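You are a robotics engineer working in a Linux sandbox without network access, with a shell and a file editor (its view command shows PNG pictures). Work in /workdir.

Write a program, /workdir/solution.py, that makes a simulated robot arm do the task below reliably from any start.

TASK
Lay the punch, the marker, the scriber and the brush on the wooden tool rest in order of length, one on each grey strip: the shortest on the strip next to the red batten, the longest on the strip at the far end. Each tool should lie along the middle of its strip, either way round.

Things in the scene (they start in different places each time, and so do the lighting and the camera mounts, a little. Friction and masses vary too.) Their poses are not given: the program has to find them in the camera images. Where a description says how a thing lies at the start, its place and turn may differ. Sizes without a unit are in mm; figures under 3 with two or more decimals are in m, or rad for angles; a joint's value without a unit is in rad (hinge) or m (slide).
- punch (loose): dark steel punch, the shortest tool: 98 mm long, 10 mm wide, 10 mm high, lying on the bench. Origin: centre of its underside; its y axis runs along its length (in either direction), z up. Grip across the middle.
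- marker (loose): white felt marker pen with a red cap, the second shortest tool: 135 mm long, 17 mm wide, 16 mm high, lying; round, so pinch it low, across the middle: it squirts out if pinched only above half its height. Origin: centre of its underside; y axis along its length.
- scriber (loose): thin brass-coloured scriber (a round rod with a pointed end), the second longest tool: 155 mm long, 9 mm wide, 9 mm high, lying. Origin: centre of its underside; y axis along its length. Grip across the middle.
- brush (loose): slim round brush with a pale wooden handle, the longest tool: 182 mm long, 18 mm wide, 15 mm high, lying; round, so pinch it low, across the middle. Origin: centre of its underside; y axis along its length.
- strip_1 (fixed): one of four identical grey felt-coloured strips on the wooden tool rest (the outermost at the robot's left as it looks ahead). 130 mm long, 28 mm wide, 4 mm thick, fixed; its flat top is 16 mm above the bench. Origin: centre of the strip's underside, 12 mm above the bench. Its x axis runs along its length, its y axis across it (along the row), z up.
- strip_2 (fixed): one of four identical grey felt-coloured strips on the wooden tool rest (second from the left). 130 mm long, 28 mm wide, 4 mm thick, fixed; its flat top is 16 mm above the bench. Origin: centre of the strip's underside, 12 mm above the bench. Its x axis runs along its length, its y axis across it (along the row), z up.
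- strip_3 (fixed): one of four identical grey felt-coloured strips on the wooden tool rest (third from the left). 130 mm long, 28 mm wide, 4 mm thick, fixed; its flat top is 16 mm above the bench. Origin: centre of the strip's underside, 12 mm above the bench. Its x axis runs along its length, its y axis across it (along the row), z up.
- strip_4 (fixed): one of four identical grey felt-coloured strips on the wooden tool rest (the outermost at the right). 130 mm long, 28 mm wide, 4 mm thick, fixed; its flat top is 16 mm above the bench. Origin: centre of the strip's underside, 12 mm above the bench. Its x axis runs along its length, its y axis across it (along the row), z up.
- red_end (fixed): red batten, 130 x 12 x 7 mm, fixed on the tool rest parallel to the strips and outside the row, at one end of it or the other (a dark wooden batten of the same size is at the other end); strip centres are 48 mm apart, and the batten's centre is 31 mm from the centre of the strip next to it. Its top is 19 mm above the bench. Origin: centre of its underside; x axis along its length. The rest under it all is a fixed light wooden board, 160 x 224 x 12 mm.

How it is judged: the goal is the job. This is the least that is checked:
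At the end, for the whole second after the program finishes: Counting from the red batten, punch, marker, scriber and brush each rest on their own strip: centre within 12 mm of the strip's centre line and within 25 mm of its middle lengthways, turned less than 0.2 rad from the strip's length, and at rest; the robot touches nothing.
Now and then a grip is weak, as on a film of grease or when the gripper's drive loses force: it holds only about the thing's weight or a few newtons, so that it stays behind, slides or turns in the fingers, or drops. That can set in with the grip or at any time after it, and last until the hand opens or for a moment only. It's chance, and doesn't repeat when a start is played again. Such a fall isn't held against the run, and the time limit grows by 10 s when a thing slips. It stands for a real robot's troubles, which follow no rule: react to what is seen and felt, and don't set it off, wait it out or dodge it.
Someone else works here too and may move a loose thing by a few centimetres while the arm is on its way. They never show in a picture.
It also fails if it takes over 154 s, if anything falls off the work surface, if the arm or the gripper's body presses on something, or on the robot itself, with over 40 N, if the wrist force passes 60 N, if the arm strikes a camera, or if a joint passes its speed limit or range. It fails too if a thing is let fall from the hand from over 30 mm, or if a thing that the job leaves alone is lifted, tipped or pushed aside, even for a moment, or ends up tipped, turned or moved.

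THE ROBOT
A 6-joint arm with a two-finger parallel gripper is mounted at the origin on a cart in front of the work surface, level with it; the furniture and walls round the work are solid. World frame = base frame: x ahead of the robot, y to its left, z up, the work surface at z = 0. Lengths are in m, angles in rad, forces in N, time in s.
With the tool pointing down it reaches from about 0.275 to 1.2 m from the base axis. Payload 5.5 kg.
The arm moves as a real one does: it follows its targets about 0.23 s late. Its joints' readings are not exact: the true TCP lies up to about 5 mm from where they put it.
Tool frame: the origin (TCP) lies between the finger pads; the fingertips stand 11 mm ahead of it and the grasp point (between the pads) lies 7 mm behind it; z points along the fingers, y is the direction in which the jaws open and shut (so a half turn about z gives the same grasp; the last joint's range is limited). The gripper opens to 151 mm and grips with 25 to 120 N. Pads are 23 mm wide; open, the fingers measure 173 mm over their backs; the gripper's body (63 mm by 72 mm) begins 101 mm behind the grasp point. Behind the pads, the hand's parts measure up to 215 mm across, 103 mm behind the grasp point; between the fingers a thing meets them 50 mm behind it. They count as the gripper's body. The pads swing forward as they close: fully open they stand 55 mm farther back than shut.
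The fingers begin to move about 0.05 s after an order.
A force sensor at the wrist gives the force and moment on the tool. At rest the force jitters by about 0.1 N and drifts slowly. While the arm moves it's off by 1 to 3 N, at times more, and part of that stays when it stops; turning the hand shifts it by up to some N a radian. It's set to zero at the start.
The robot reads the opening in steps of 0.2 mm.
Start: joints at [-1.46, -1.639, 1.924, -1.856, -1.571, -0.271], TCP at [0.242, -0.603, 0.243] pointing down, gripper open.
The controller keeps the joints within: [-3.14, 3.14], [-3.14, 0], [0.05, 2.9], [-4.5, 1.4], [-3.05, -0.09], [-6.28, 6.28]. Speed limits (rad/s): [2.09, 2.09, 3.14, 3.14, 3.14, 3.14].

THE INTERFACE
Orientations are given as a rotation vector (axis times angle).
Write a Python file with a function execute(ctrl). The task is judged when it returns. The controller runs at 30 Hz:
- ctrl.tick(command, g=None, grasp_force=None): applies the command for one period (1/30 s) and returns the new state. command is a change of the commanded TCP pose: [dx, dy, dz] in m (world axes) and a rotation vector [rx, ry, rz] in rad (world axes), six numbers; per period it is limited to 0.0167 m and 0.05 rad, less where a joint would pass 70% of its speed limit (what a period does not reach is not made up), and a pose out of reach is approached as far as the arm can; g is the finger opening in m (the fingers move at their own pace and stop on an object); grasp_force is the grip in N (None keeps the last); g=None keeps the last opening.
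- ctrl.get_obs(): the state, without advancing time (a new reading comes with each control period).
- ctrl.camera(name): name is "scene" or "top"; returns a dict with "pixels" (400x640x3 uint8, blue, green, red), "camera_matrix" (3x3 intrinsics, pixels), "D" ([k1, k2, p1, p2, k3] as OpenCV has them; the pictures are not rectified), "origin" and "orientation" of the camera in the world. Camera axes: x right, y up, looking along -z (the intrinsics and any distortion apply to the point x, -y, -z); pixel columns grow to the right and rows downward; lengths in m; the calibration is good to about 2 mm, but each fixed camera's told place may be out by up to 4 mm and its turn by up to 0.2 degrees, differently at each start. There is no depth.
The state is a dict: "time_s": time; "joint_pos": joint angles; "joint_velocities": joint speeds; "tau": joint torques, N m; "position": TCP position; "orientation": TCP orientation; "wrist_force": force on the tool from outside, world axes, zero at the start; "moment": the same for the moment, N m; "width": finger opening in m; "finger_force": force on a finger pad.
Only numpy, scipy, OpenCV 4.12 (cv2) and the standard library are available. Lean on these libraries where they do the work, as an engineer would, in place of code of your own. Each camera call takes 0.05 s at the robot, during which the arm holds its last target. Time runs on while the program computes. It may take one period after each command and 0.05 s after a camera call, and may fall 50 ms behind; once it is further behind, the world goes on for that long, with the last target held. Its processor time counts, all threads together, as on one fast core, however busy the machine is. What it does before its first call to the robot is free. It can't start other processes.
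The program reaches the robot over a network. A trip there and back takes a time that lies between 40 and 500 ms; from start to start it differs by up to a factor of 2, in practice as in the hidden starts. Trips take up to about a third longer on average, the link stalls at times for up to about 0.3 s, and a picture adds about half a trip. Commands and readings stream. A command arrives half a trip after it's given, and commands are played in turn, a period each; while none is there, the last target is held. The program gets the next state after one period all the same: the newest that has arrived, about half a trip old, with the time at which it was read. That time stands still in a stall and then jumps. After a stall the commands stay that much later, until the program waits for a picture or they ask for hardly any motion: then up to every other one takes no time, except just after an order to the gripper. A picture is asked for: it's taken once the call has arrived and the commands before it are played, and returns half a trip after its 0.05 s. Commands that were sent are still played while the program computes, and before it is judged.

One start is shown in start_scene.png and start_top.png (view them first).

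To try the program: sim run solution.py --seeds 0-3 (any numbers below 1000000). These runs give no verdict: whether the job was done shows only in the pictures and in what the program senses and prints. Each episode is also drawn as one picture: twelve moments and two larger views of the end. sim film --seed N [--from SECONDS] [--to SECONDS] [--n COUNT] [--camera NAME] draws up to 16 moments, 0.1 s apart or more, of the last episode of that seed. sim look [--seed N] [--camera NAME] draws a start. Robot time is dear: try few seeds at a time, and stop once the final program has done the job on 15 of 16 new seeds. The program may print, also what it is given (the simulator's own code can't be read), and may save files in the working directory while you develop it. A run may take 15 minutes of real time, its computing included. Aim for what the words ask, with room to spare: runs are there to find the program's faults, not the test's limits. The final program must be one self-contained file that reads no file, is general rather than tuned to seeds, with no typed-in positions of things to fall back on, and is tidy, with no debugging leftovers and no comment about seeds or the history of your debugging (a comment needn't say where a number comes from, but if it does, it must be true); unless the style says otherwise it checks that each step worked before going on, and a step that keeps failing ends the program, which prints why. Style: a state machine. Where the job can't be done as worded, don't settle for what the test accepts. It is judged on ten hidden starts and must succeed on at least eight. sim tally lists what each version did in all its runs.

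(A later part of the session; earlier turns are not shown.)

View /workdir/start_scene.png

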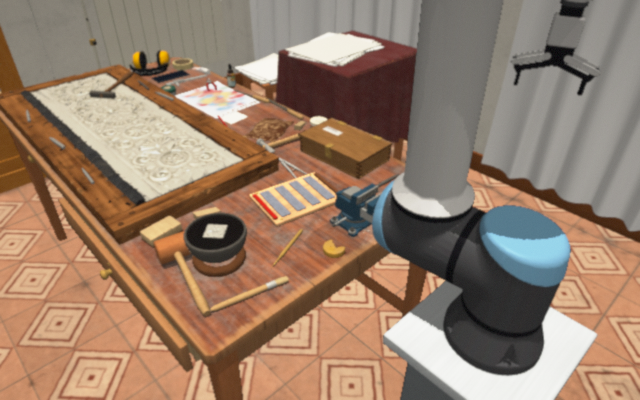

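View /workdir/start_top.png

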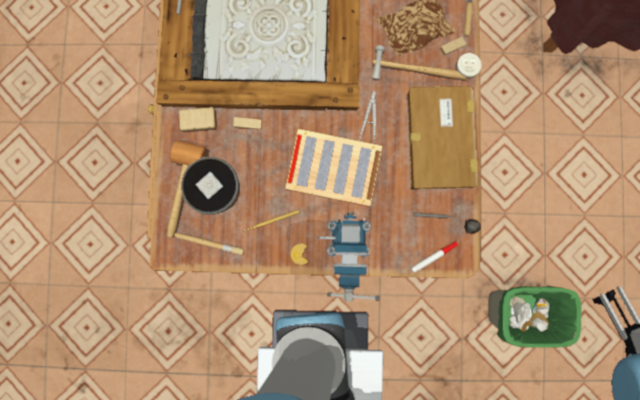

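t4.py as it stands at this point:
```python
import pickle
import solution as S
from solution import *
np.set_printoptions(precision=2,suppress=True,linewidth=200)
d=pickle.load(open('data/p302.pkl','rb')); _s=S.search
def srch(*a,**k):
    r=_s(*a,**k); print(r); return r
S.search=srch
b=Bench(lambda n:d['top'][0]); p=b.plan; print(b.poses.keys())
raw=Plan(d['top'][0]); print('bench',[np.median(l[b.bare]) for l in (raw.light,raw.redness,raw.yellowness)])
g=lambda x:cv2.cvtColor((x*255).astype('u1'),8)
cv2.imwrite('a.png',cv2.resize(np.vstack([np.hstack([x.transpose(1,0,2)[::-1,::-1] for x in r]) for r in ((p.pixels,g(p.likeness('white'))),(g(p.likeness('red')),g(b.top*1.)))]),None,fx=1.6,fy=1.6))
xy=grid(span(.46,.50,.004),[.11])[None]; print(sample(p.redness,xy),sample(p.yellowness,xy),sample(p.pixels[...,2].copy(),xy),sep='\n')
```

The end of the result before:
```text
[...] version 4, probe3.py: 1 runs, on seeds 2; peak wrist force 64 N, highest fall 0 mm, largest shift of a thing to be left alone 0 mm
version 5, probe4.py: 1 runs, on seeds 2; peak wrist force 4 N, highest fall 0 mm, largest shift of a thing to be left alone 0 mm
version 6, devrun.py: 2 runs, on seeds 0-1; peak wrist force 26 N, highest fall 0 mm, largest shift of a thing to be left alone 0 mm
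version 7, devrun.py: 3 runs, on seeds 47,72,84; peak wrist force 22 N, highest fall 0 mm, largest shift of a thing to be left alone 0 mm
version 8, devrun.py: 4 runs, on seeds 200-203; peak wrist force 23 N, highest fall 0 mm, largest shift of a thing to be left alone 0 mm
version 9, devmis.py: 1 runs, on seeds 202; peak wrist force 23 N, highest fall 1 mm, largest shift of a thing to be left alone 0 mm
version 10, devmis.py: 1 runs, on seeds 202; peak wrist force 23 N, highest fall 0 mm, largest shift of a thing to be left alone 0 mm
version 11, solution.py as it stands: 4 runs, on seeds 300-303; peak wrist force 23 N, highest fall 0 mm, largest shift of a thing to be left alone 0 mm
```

```bash
cd /workdir && sed -n 335,570p solution.py
```

```bash
cd /workdir && sed -n 570,785p solution.py
```

```bash
cd /workdir && cat calib2.py; ls data; cp solution.py old/solution_v11.py; python3 t4.py; time python3 vt2.py
```

```text
    def score(poses, step):
        return joint_score([bar_score(layers[material], poses, *shape, step)
                            for material, *shape in tool.parts])

    body = layers[tool.parts[0][0]]
    ridges = thinned(body - cv2.blur(body, (19, 19)) > 0.25, 2)
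    quality = 0.0
    if expected is not None:
        turns = expected[2] + grid([0, np.pi], span(-0.16, 0.16, 0.08)).sum(axis=1)
        pose, quality = search(score, ridges & footprint(expected, 140 * MM, 36 * MM), turns)
    if quality < 0.5:
        pose, quality = search(score, ridges, np.arange(0, 2 * np.pi, 0.08))
    if quality < 0.28:
        return None
    return fit_taper(tool, plan, pose, expected) if tool.taper else pose


def fit_taper(tool, plan, pose, expected):
    """Slide a pointed rod along its line, either way round, until its taper fits the picture."""
    along = span(-0.8 * tool.length, 0.8 * tool.length, CELL)
    middle, left, right = (plan.colours(to_world(pose, grid(along, [across])))
                           for across in (0, -8 * MM, 8 * MM))
    ground = (left + right) / 2
    full = MATERIALS[tool.parts[0][0]][:2] - ground
    boldness = ((middle - ground) * full).sum(axis=1) / ((full ** 2).sum(axis=1) + 0.003)

    def misfit(guess):
        slide, way = guess
        model = np.interp(way * (along - slide), *np.transpose(tool.taper))
        cost = np.minimum(abs(boldness - model), 0.6).sum()
        if expected is not None and np.cos(pose[2] - expected[2]) * way > 0.9:
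            cost -= 1.0     # in a close call it lies the way round that it was left
        return cost

    slide, way = min(product(span(-45 * MM, 15 * MM, MM), (1, -1)), key=misfit)
    return shifted(pose, slide, 0, np.pi * (way < 0))


class Glimpse:
    """How a tool stands out along its length in one camera, to check it while partly hidden."""

    STEP = 4 * MM

    def __init__(self, tool, plan, seen, top=None):
        along = np.concatenate([np.arange(start + 4 * MM, end - 3 * MM, self.STEP)
                                for _, start, end, _ in tool.parts])
        flank = tool.width / 2 + 5 * MM
        self.lines = [grid(along, [across]) for across in (0, -flank, flank)]
        if top is not None:     # the cameras disagree a little: line this one up with the top one
            tries = np.array([shifted(seen, 0, across) for across in span(-14 * MM, 14 * MM, MM)])
            seen = tries[np.clip(top.strength(self.read(plan, tries)[0]), 0, 1.5).sum(axis=-1).argmax()]
        self.seen = seen
        self.contrast, self.flanks = self.read(plan, seen)
        self.usable = np.linalg.norm(self.contrast, axis=-1) > 0.1
        if top is not None:
            self.usable &= top.usable & (top.strength(self.contrast) > 0.5)
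            if self.usable.mean() < 0.5:
                self.usable[:] = False

    def read(self, plan, seen):
        middle, left, right = (plan.colours(to_world(seen, line)) for line in self.lines)
        return middle - (left + right) / 2, np.array([left, right])

    def strength(self, contrast):
        return (contrast * self.contrast).sum(axis=-1) / ((self.contrast ** 2).sum(axis=-1) + 1e-6)

    def compare(self, plan):
        """Lengths of the tool that are seen to be there, and seen to be gone."""
        contrast, flanks = self.read(plan, self.seen)
        in_view = self.usable & (np.linalg.norm(flanks - self.flanks, axis=-1).max(axis=0) < 0.13)
        # The black fingers can take on the bench's hue, so nothing counts as gone where it is dark.
        lit = sample(plan.light, to_world(self.seen, np.concatenate(self.lines))).reshape(3, -1).min(axis=0) > -0.9
        strength = self.strength(contrast)
        plain = (np.linalg.norm(contrast, axis=-1) < 0.1) & (strength < 0.25)
        return self.STEP * np.sum(in_view & (strength > 0.55)), self.STEP * np.sum(in_view & lit & plain)


class Bench:
    """What the cameras say about the bench, in the top camera's coordinates."""

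    def __init__(self, camera):
        self.camera = camera
        self.first = self.plan = Plan(camera("top"))
        self.rest = self.plan.true_pose(find_rest(self.plan), STRIP_TOP)
        self.board = footprint(self.rest, BOARD_LENGTH + 2 * MM, BOARD_WIDTH + 2 * MM)
        self.bare = grown(self.board, 50 * MM) & ~grown(self.board, 6 * MM)
        self.plan.balance(self.bare)
        self.top = self.plan.bench()
        self.inland = distance_from(~self.top)
        things = self.plan.things(self.top) & ~grown(self.board, 8 * MM)
        bulk = bulky(things)
        self.poses, self.seen = {}, {}
        allowed = grown(self.top, 30 * MM) & ~grown(self.board, 3 * MM)
        self.find_tools(allowed.astype(np.float32), {}, np.maximum(self.plan.glints(), grown(bulk, 14 * MM)))
        self.first_places = np.zeros_like(self.top)
        for tool, seen in self.seen.items():
            self.first_places |= footprint(seen, tool.length + 16 * MM, tool.width + 16 * MM)
        tall = bulk | (things & grown(bulk, 20 * MM) & ~self.first_places)
        self.tall = distance_from(tall | self.plan.true_mask(tall, 0.85 * TALL_TOP))

    def look(self, name):
        plan = Plan(self.camera(name))
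        plan.balance(self.bare)
        return plan

    def survey(self, expected):
        """Find the tools again: each is where it first was, or where the picture has changed."""
        self.plan = self.look("top")
        self.find_tools(np.maximum(self.plan.change_since(self.first), self.first_places), expected)

    def find_tools(self, allowed, expected, metal_clutter=0.0):
        self.poses, self.seen = {}, {}
        for tool in TOOLS:
            if tool.parts[0][0] == "steel":
                allowed *= 1 - metal_clutter
            seen = find_tool(tool, self.plan, allowed, expected.get(tool))
            if seen is not None:
                allowed[footprint(seen, tool.length, tool.width + 2 * MM)] = 0
                self.seen[tool] = seen
                self.poses[tool] = self.plan.true_pose(seen, self.support(tool, seen) + tool.height / 2)

    def strip(self, tool):
        return shifted(self.rest, 0, (1.5 - tool.slot) * STRIP_PITCH)

    def error(self, tool):
        return offset(self.poses[tool], self.strip(tool))

    def support(self, tool, pose):
        """Height of the strips if a tool at this pose reaches onto the rest, or else of the bench."""
        return STRIP_TOP if (footprint(pose, tool.length - 16 * MM, CELL) & self.board).any() else 0.0

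    def over_strips(self, tool):
        along, across, _ = offset(self.poses[tool], self.rest)
        return abs(along) < BOARD_LENGTH / 2 and abs(across) < BOARD_WIDTH / 2

    def others_in(self, tool, pose, length, width):
        """The other tools that reach into a rectangle."""
        area = footprint(pose, length, width)
        return [other for other, where in self.poses.items()
                if other is not tool and (area & footprint(where, other.length, other.width)).any()]

    def pile(self, tool):
        """How much higher than its support a tool may lie, on other tools or on a batten."""
        under = self.others_in(tool, self.poses[tool], tool.length, CELL)
        batten = BATTEN_TOP - STRIP_TOP if self.support(tool, self.poses[tool]) else 0.0
        return max([batten] + [other.height for other in under])

    def strip_is_free(self, tool):
        return not self.others_in(tool, self.strip(tool), tool.length + 10 * MM, tool.width + 26 * MM)

    def low_clutter(self, tool):
        """Distances from everything that the fingers must miss when they take this tool."""
        clutter = self.plan.things(self.top)
        clutter &= ~footprint(self.seen[tool], tool.length + 16 * MM, tool.width + 20 * MM)
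        if self.over_strips(tool):
            clutter &= ~grown(self.board, 8 * MM)
            for across in (-BATTEN_OFFSET, BATTEN_OFFSET):
                clutter |= footprint(shifted(self.rest, 0, across), STRIP_LENGTH, BATTEN_WIDTH - CELL)
        else:
            clutter |= self.board
        for other, pose in self.poses.items():
            if other is not tool:
                clutter |= footprint(pose, other.length, other.width)
        return distance_from(clutter)

    def glimpses(self, tools):
        """For each tool, its glimpse in each camera."""
        scene, result = self.look("scene"), {}
        for tool in tools:
            top, pose = Glimpse(tool, self.plan, self.seen[tool]), self.poses[tool]
            seen = scene.seen_pose(pose, self.support(tool, pose) + tool.height / 2)
            result[tool] = {"top": top, "scene": Glimpse(tool, scene, seen, top)}
        return result


# ------------------------------------------------------------ the hand and grasps

TIP_AHEAD, PAD_WIDTH, FINGER_THICKNESS, FINGER_LINK = 11 * MM, 23 * MM, 11 * MM, 76 * MM
WRIST_BEHIND, WRIST_ASIDE = 0.39, 0.174      # from the TCP, and from the plane of the upper arm
FINGER_GIVE = 0.115 * MM        # the opening reads this much less per newton of grip
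TIP_GAP = 0.8 * MM              # fingertips above the bench when they are shut on a tool


def hand_rotation(angles):
    """Rotation for (yaw, pitch, roll); with no pitch or roll the hand points straight down."""
    return Rotation.from_euler("ZYX", np.add(angles, (0, 0, np.pi)))


def wrist_place(hands):
    """(x, y) of the wrist for hand poses (..., 6)."""
    return hands[..., :2] - WRIST_BEHIND * hand_rotation(hands[..., 3:]).apply((0, 0, 1))[..., :2]


def cramp(hand):
    """Cost of bringing the wrist close to the robot's base."""
    return ramp(np.linalg.norm(wrist_place(hand)), 0.36, 0.28)


def hand_outline(opening):
    """Points on the outside of the hand, in the tool frame."""
    half = opening / 2
    tip = TIP_AHEAD - FINGER_LINK + np.sqrt(FINGER_LINK ** 2 - half ** 2)
    levels = ((0, PAD_WIDTH / 2, half + FINGER_THICKNESS), (35 * MM, PAD_WIDTH / 2, half + 13 * MM),
              (57 * MM, 22 * MM, half + 32 * MM), (70 * MM, 22 * MM, half + 32 * MM),
              (95 * MM, 22 * MM, half / 2 + 35 * MM), (118 * MM, 32 * MM, 38 * MM),
              (160 * MM, 32 * MM, 38 * MM))
    ring = np.array([(u, v) for u, v in product((-1, -0.5, 0, 0.5, 1), repeat=2) if 1 in (abs(u), abs(v))])
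    return np.concatenate([np.column_stack([ring * (depth, width), np.full(len(ring), tip - behind)])
                           for behind, depth, width in levels])


def reach_below(rotation, opening):
    """How far the lowest point of the hand is below the TCP."""
    return -rotation.apply(hand_outline(opening))[:, 2].min()


def hazard(margin, error):
    """Cost of passing something by a margin when the hand's place has this standard error."""
    clear, overlap = np.maximum(margin, 0) / error, np.maximum(-margin, 0) / error
    return np.exp(-clear / 2 - (clear / 3) ** 2) + overlap / 2


@dataclass
class Grasp:
    """How the hand holds a tool, in the tool's frame."""
    along: float
    pitch: float
    roll: float
    opening: float
    cost: float = 0.0

    @property
    def height_doubt(self):
        """How well a touch of the bench with this grasp tells heights elsewhere."""
        return 4.5 * MM if self.pitch or self.roll else 2.2 * MM
```

```text

    def hand_pose(self, tool, pose, z, near_yaw):
        """(x, y, z, yaw, pitch, roll) of the hand for a tool at this pose."""
        lean = hand_rotation((0, self.pitch, self.roll))
        forward = lean.apply((0, 0, 1))
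        drop = reach_below(lean, tool.width) + TIP_GAP - tool.height / 2
        along, across = (self.along, 0) + forward[:2] / forward[2] * drop
        yaw = near_yaw + wrap(pose[2] - near_yaw, np.pi)
        sign = np.sign(np.cos(yaw - pose[2]))
        return np.array([*shifted(pose, along, across)[:2], z, yaw, sign * self.pitch, sign * self.roll])

    def outline(self, tool, pose):
        """The hand's outline round a tool at this pose: plan positions and heights."""
        hand = self.hand_pose(tool, pose, 0, pose[2])
        points = hand_rotation(hand[3:]).apply(hand_outline(self.opening))
        return points[:, :2] + hand[:2], points[:, 2] - points[:, 2].min()


def plan_grasp(tool, pose, low, tall, error):
    """The grasp with the best margins: upright and central unless clutter is in the way."""
    most_roll = np.arcsin((tool.height / 2 - 2 * MM) / (tool.width / 2 + FINGER_THICKNESS))
    leans = product((0, -0.3, 0.3, -0.55, 0.55, -0.72, 0.72), most_roll * np.array([0, -0.5, 0.5, -1, 1]))
    best = None
    for pitch, roll in leans:
        lean_cost = 0.05 * bool(pitch or roll) + 0.4 * pitch ** 2 + 2.5 * roll ** 2
        lean_cost += cramp(Grasp(0.0, pitch, roll, 0.0).hand_pose(tool, pose, 0, pose[2]))
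        if best is not None and lean_cost > best.cost:
            continue
        contacts = np.append(span(*tool.shank, 6 * MM), 0)
        alongs = contacts - 0.55 * PAD_WIDTH * pitch    # a pitched pad grips with its low corner
        moves = alongs[:, None, None] * axes(pose)[0]
        for slack in np.array([5, 7, 9, 11, 13, 16]) * MM:
            grasp = Grasp(0.0, pitch, roll, tool.width + 2 * slack)
            xy, heights = grasp.outline(tool, pose)
            low_margin = sample(low, xy[heights < LOW_TOP] + moves).min(axis=1)
            tall_margin = sample(tall, xy[heights < TALL_TOP] + moves).min(axis=1)
            costs = (lean_cost + 0.12 * (contacts / (50 * MM)) ** 2
                     + hazard(slack, error) + hazard(low_margin, error) + 1.5 * hazard(tall_margin, error))
            i = costs.argmin()
            if best is None or costs[i] < best.cost:
                best = Grasp(alongs[i], pitch, roll, grasp.opening, costs[i])
    return best


def arc(start, end, bulge):
    """Hand poses from start to end, bowed to the left of the straight way."""
    share = np.linspace(0, 1, 21)[:, None]
    way = (end - start)[:2]
    left = np.array([-way[1], way[0], 0, 0, 0, 0]) / max(np.linalg.norm(way), MM)
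    return start + share * (end - start) + bulge * 4 * share * (1 - share) * left


def arc_round_base(start, end):
    """An arc that keeps its distance from the robot's base."""
    sagitta = (np.hypot(*start[:2]) + np.hypot(*end[:2]) - np.hypot(*(start + end)[:2])) / 2
    return arc(start, end, sagitta * np.sign(start[1] * end[0] - start[0] * end[1]))


def arc_over_bare_bench(start, end, tool, bench):
    """An arc from which a falling tool would land on the bench and not on bulky clutter."""
    def cost(bulge):
        poses = arc(start, end, bulge)[:, [0, 1, 3]]
        xy = to_world(poses, grid(np.linspace(-0.5, 0.5, 5) * tool.length, [0]))
        margin = np.minimum(sample(bench.tall, xy), sample(bench.inland, xy))
        return ramp(margin, 50 * MM, -30 * MM).mean() + 5 * bulge ** 2

    most = 0.4 * np.linalg.norm((end - start)[:2])
    return arc(start, end, min(np.linspace(-most, most, 13), key=cost))


def at_height(hand, z):
    return np.concatenate([hand[:2], [z], hand[3:]])


# ------------------------------------------------------------------------ the arm

PERIOD = 1 / 30
TRAVEL_HEIGHT = 0.16            # of the TCP: the fingertips clear the clutter
FAST, CARRYING, GENTLE = 0.4, 0.17, 0.025       # speeds, m/s
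TURN_SPEED, SWING_SPEED, WRIST_SPEED = 1.2, 1.0, 1.7    # of the hand, the base and both together, rad/s
TOUCH_FORCE, KNOCK_FORCE = 4.0, 14.0
CREEP_LEAD = 0.85 * MM          # the arm is stiff: this much past a contact is some 30 N


class Arm:
    """Smooth and guarded moves. 'pose' is the commanded (x, y, z, yaw, pitch, roll)."""

    def __init__(self, ctrl):
        self.ctrl = ctrl
        self.state = ctrl.get_obs()
        self.pose = self.measured_pose(0.0)

    @property
    def time(self):
        return self.state["time_s"]

    @property
    def force(self):
        return np.array(self.state["wrist_force"])

    def measured_pose(self, near_yaw):
        flip = Rotation.from_euler("x", np.pi)
        yaw, pitch, roll = (Rotation.from_rotvec(self.state["orientation"]) * flip).as_euler("ZYX")
        return np.array([*self.state["position"], near_yaw + wrap(yaw - near_yaw), pitch, roll])

    def step(self, pose=None, opening=None, grip=None):
        pose = self.pose if pose is None else pose
        turn = (hand_rotation(pose[3:]) * hand_rotation(self.pose[3:]).inv()).as_rotvec()
        self.state = self.ctrl.tick([*(pose[:3] - self.pose[:3]), *turn], opening, grip)
        self.pose = pose

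    def wait(self, seconds, until=lambda: False):
        """Hold still until something is the case; returns whether it is."""
        end = self.time + seconds
        while not until() and self.time < end:
            self.step()
        return until()

    def move(self, waypoints, speed, watch=None):
        """Go through the waypoints, rounding the corners; 'watch' may raise a Setback."""
        path = np.vstack([self.pose, *waypoints])
        legs = np.diff(path, axis=0)
        x, y = wrist_place(path).T
        swings = abs(np.diff(np.arctan2(y, x) - np.arcsin(np.minimum(WRIST_ASIDE / np.hypot(x, y), 1))))
        turns = np.linalg.norm(legs[:, 3:], axis=1)
        durations = np.max([np.linalg.norm(legs[:, :3], axis=1) / speed, abs(legs[:, 2]) / (0.7 * FAST),
                            turns / TURN_SPEED, swings / SWING_SPEED, (turns + swings) / WRIST_SPEED], axis=0)
        times = np.append(0, np.cumsum(durations + 1e-6))
        window = np.hanning(17 if speed > GENTLE else 7)
        ticks = np.arange(2 - len(window), times[-1] / PERIOD + len(window) - 1) * PERIOD
        smooth = [np.convolve(np.interp(ticks, times, axis), window / window.sum(), "valid")
                  for axis in path.T]
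        for pose in np.column_stack(smooth):
            previous = self.pose
            self.step(pose)
            try:
                if watch:
                    watch()
            except Setback:
                self.brake(pose - previous)
                raise

    def brake(self, stride):
        """Stop a downward move at once and any other smoothly."""
        if stride[2] > -1e-5:
            for share in np.linspace(0.85, 0.15, 6):
                self.step(self.pose + share * stride)

    def settle(self, watch=None):
        """Wait for the arm to arrive, and make up any motion that the controller held back."""
        def arrived():
            if watch:
                watch()
            error = self.measured_pose(self.pose[3]) - self.pose
            return np.linalg.norm(error[:3]) < 1.0 * MM and np.linalg.norm(error[3:]) < 0.01

        if not self.wait(2.0, arrived):
            goal, self.pose = self.pose, self.measured_pose(self.pose[3])
            self.move([goal], CARRYING, watch)
            if not self.wait(2.0, arrived):
                raise Blocked("the arm did not arrive where it was sent")

    def knock_watch(self):
        """A watch that backs off upwards if the hand runs into something."""
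        free = self.force

        def watch():
            if np.linalg.norm(self.force - free) > KNOCK_FORCE:
                self.back_off(3 * MM)
                raise Blocked("the hand ran into something")
        return watch

    def back_off(self, rise):
        """Go at once to a little above where the hand was last measured."""
        z = self.state["position"][2] + rise
        while self.pose[2] < z - 1e-9:
            self.step(at_height(self.pose, min(z, self.pose[2] + 8 * MM)))

    def creep_down(self, lowest, free, watch=None):
        """Feel the way down, never far ahead of the last reading. Returns the contact's z or None."""
        patience = self.time + 2.0
        while True:
            z, push = self.state["position"][2], self.force - free
            if push[2] > TOUCH_FORCE or np.linalg.norm(push) > 2 * TOUCH_FORCE:
                self.back_off(0.2 * MM)
                return z
            if watch:
                watch()
            if z < lowest + 0.2 * MM or self.time > patience:
                return None
            goal = max(lowest, z - CREEP_LEAD, self.pose[2] - 0.12 * MM)
            if goal < self.pose[2] - 0.01 * MM:
                patience = self.time + 2.0
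            self.step(at_height(self.pose, min(goal, self.pose[2])))

    def held_width(self):
        """Width of what is between the fingers, allowing for their give."""
        return self.state["width"] + FINGER_GIVE * self.state["finger_force"]

    def open_to(self, opening):
        for width in np.linspace(self.state["width"], opening, 8)[1:]:
            self.step(opening=width)
        if not self.wait(2.0, lambda: self.state["width"] > opening - 1 * MM):
            raise Setback("the fingers did not open")


# ------------------------------------------------------------------------ the job

TIME_LIMIT, SLIP_ALLOWANCE = 154.0, 10.0
SHORTEST_TRY, TIME_TO_SPARE = 12.0, 45.0    # time left to try a tool, and to lay one more neatly
GRIP_FORCE, LIGHT_GRIP_FORCE = 32.0, 12.0
HOVER_HEIGHT = 30 * MM          # of the fingertips, for the last look
MOST_TRIES = 5
WELL_LAID = np.array([12 * MM, 4.5 * MM, 0.08])       # along, across and turn
LAID = np.array([20 * MM, 9 * MM, 0.15])
```

```text
from dev import *
ref=pickle.load(open(sorted(glob.glob('data/probe_*'))[1],'rb'))['top'][0]
sift=cv2.SIFT_create(contrastThreshold=0.015)
def feats(im):
    g=cv2.resize(cv2.cvtColor(im,cv2.COLOR_BGR2GRAY),None,fx=2,fy=2,interpolation=cv2.INTER_CUBIC)
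    m=np.zeros_like(g); m[:580,280:1000]=255
    k,d=sift.detectAndCompute(g,m); return (np.array([p.pt for p in k])+.5)/2-.5,d
k0,d0=feats(ref['pixels']); out={}
for s in range(1000,1120):
    im=cv2.imread(f'data/look_top_{s}.png'); k,d=feats(im)
    m=[a for a,b in cv2.BFMatcher().knnMatch(d0,d,k=2) if a.distance<.75*b.distance]
    P=back(ref,k0[[a.queryIdx for a in m]],0.03); uv=k[[a.trainIdx for a in m]]
    R=(Rot.from_rotvec(ref['orientation']).as_matrix()@F).T
    ok,r,t,inl=cv2.solvePnPRansac(P,uv,ref['camera_matrix'],ref['D'],cv2.Rodrigues(R)[0],(-R@ref['origin']).reshape(3,1),True,500,1.0)
    R=cv2.Rodrigues(r)[0]
    out[s]=dict(pixels=im,camera_matrix=ref['camera_matrix'],D=ref['D'],origin=(-R.T@t).ravel(),orientation=Rot.from_matrix(R.T@F).as_rotvec())
    if s<8 or len(inl)<60: print(s,len(inl),out[s]['origin'].round(3))
pickle.dump(out,open('data/tops2.pkl','wb'))
crude.pkl
det.pkl
look_scene_0.png
look_scene_1.png
look_scene_10.png
look_scene_11.png
look_scene_12.png
look_scene_13.png
look_scene_14.png
look_scene_15.png
look_scene_16.png
look_scene_17.png
look_scene_18.png
look_scene_19.png
look_scene_2.png
look_scene_20.png
look_scene_21.png
look_scene_22.png
look_scene_23.png
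look_scene_24.png
look_scene_25.png
look_scene_26.png
look_scene_27.png
look_scene_28.png
look_scene_29.png
look_scene_3.png
look_scene_30.png
look_scene_31.png
look_scene_32.png
look_scene_33.png
look_scene_34.png
look_scene_35.png
look_scene_36.png
look_scene_37.png
look_scene_38.png
look_scene_39.png
look_scene_4.png
look_scene_5.png
look_scene_6.png
look_scene_7.png
look_scene_8.png
look_scene_9.png
look_top_0.png
look_top_1.png
look_top_10.png
look_top_100.png
look_top_1000.png
look_top_1001.png
look_top_1002.png
look_top_1003.png
look_top_1004.png
look_top_1005.png
look_top_1006.png
look_top_1007.png
look_top_1008.png
look_top_1009.png
look_top_101.png
look_top_1010.png
look_top_1011.png
look_top_1012.png
look_top_1013.png
look_top_1014.png
look_top_1015.png
look_top_1016.png
look_top_1017.png
look_top_1018.png
look_top_1019.png
look_top_102.png
look_top_1020.png
look_top_1021.png
look_top_1022.png
look_top_1023.png
look_top_1024.png
look_top_1025.png
look_top_1026.png
look_top_1027.png
look_top_1028.png
look_top_1029.png
look_top_103.png
look_top_1030.png
look_top_1031.png
look_top_1032.png
look_top_1033.png
look_top_1034.png
look_top_1035.png
look_top_1036.png
look_top_1037.png
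look_top_1038.png
look_top_1039.png
look_top_104.png
look_top_1040.png
look_top_1041.png
look_top_1042.png
look_top_1043.png
look_top_1044.png
look_top_1045.png
look_top_1046.png
look_top_1047.png
look_top_1048.png
look_top_1049.png
look_top_105.png
look_top_1050.png
look_top_1051.png
look_top_1052.png
look_top_1053.png
look_top_1054.png
look_top_1055.png
look_top_1056.png
look_top_1057.png
look_top_1058.png
look_top_1059.png
look_top_106.png
look_top_1060.png
look_top_1061.png
look_top_1062.png
look_top_1063.png
look_top_1064.png
look_top_1065.png
look_top_1066.png
look_top_1067.png
look_top_1068.png
look_top_1069.png
look_top_107.png
look_top_1070.png
look_top_1071.png
look_top_1072.png
look_top_1073.png
look_top_1074.png
look_top_1075.png
look_top_1076.png
look_top_1077.png
look_top_1078.png
look_top_1079.png
look_top_108.png
look_top_1080.png
look_top_1081.png
look_top_1082.png
look_top_1083.png
look_top_1084.png
look_top_1085.png
look_top_1086.png
look_top_1087.png
look_top_1088.png
look_top_1089.png
look_top_109.png
look_top_1090.png
look_top_1091.png
look_top_1092.png
look_top_1093.png
look_top_1094.png
look_top_1095.png
look_top_1096.png
look_top_1097.png
look_top_1098.png
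look_top_1099.png
look_top_11.png
look_top_110.png
look_top_1100.png
look_top_1101.png
look_top_1102.png
look_top_1103.png
look_top_1104.png
look_top_1105.png
look_top_1106.png
look_top_1107.png
look_top_1108.png
look_top_1109.png
look_top_111.png
look_top_1110.png
look_top_1111.png
look_top_1112.png
look_top_1113.png
look_top_1114.png
look_top_1115.png
look_top_1116.png
look_top_1117.png
look_top_1118.png
look_top_1119.png
look_top_112.png
look_top_113.png
look_top_114.png
look_top_115.png
look_top_116.png
look_top_117.png
look_top_118.png
look_top_119.png
look_top_12.png
look_top_13.png
look_top_14.png
look_top_15.png
look_top_16.png
look_top_17.png
look_top_18.png
look_top_19.png
look_top_2.png
look_top_20.png
look_top_21.png
look_top_22.png
look_top_23.png
look_top_24.png
look_top_25.png
look_top_26.png
look_top_27.png
look_top_28.png
look_top_29.png
look_top_3.png
look_top_30.png
look_top_31.png
look_top_32.png
look_top_33.png
look_top_34.png
look_top_35.png
look_top_36.png
look_top_37.png
look_top_38.png
look_top_39.png
look_top_4.png
look_top_40.png
look_top_41.png
look_top_42.png
look_top_43.png
look_top_44.png
look_top_45.png
look_top_46.png
look_top_47.png
look_top_48.png
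look_top_49.png
look_top_5.png
look_top_50.png
look_top_51.png
look_top_52.png
look_top_53.png
look_top_54.png
look_top_55.png
look_top_56.png
look_top_57.png
look_top_58.png
look_top_59.png
look_top_6.png
look_top_60.png
look_top_61.png
look_top_62.png
look_top_63.png
look_top_64.png
look_top_65.png
look_top_66.png
look_top_67.png
look_top_68.png
look_top_69.png
look_top_7.png
look_top_70.png
look_top_71.png
look_top_72.png
look_top_73.png
look_top_74.png
look_top_75.png
look_top_76.png
look_top_77.png
look_top_78.png
look_top_79.png
look_top_8.png
look_top_80.png
look_top_81.png
look_top_82.png
look_top_83.png
look_top_84.png
look_top_85.png
look_top_86.png
look_top_87.png
look_top_88.png
look_top_89.png
look_top_9.png
look_top_90.png
look_top_91.png
look_top_92.png
look_top_93.png
look_top_94.png
look_top_95.png
look_top_96.png
look_top_97.png
look_top_98.png
look_top_99.png
p2.pkl
p3.pkl
p302.pkl
probe_1799217486653.pkl
probe_1799217486724.pkl
run_377291_22368.pkl
run_380830_22362.pkl
run_394205_22073.pkl
run_405602_22360.pkl
run_406195_21873.pkl
run_408004_21573.pkl
run_408046_21222.pkl
run_410296_21260.pkl
run_411557_22336.pkl
run_411557_22686.pkl
run_411557_22863.pkl
tops.pkl
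tops2.pkl
(array([0.63, 0.02, 0.03]), 0.9511213898658752)
(array([0.48, 0.06, 4.61]), 0.12135108560323715)
(array([ 0.49, -0.16,  3.46]), 0.7802389860153198)
(array([0.45, 0.27, 1.26]), 0.8841567039489746)
(array([ 0.42, -0.32,  4.01]), 0.8569978475570679)
dict_keys([Tool(name='scriber', slot=2, length=0.155, width=0.009000000000000001, height=0.009000000000000001, shank=(-0.06, 0.02), parts=(('brass', -0.077, 0.045, 0.007),), taper=((-0.082, 0), (-0.075, 0.95), (0.03, 0.95), (0.07200000000000001, 0.25), (0.079, 0))), Tool(name='brush', slot=3, length=0.182, width=0.014, height=0.015, shank=(-0.06, 0.05), parts=(('wood', -0.088, 0.038, 0.012), ('white', 0.04, 0.061, 0.013000000000000001)), taper=()), Tool(name='punch', slot=0, length=0.098, width=0.01, height=0.01, shank=(-0.027, 0.027), parts=(('steel', -0.047, 0.047, 0.008),), taper=())])
bench [np.float32(4.955827), np.float32(0.32208347), np.float32(0.28995228)]
[[ 0.03  0.02 -0.04 -0.14 -0.33 -0.35 -0.34 -0.31 -0.09 -0.07 -0.1 ]]
[[-0.    0.01 -0.06 -0.13 -0.25 -0.31 -0.3  -0.24 -0.09 -0.08 -0.1 ]]
[[175 173 177 171 215 230 230 205 170 176 176]]
rest 0.6614036560058594
marker [(1077, 0.47, 0.09), (1007, 0.49, 0.07), (1031, 0.57, 0.1), (1081, 0.57, 0.08), (1118, 0.59, 0.1)]
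scriber [(71, 0.58, 0.12), (1007, 0.62, 0.12), (1090, 0.67, 0.16), (1088, 0.68, 0.15), (20, 0.65, 0.12)]
brush [(1081, 0.48, 0.09), (71, 0.51, 0.1), (1030, 0.62, 0.19), (1074, 0.73, 0.22), (1010, 0.65, 0.13)]
punch [(1081, 0.37, 0.07), (20, 0.4, 0.09), (1000, 0.76, 0.36), (8, 0.77, 0.35), (51, 0.73, 0.29)]
[(1.06, 46, 'punch'), (0.75, 72, 'punch'), (0.73, 9, 'scriber'), (0.66, 1086, 'punch'), (0.66, 34, 'marker'), (0.62, 110, 'brush'), (0.54, 47, 'scriber'), (0.48, 1096, 'marker'), (0.48, 1047, 'brush'), (0.47, 1054, 'punch'), (0.45, 27, 'scriber'), (0.41, 46, 'scriber')]

real	1m26.167s
user	5m22.725s
sys	0m1.022s
```

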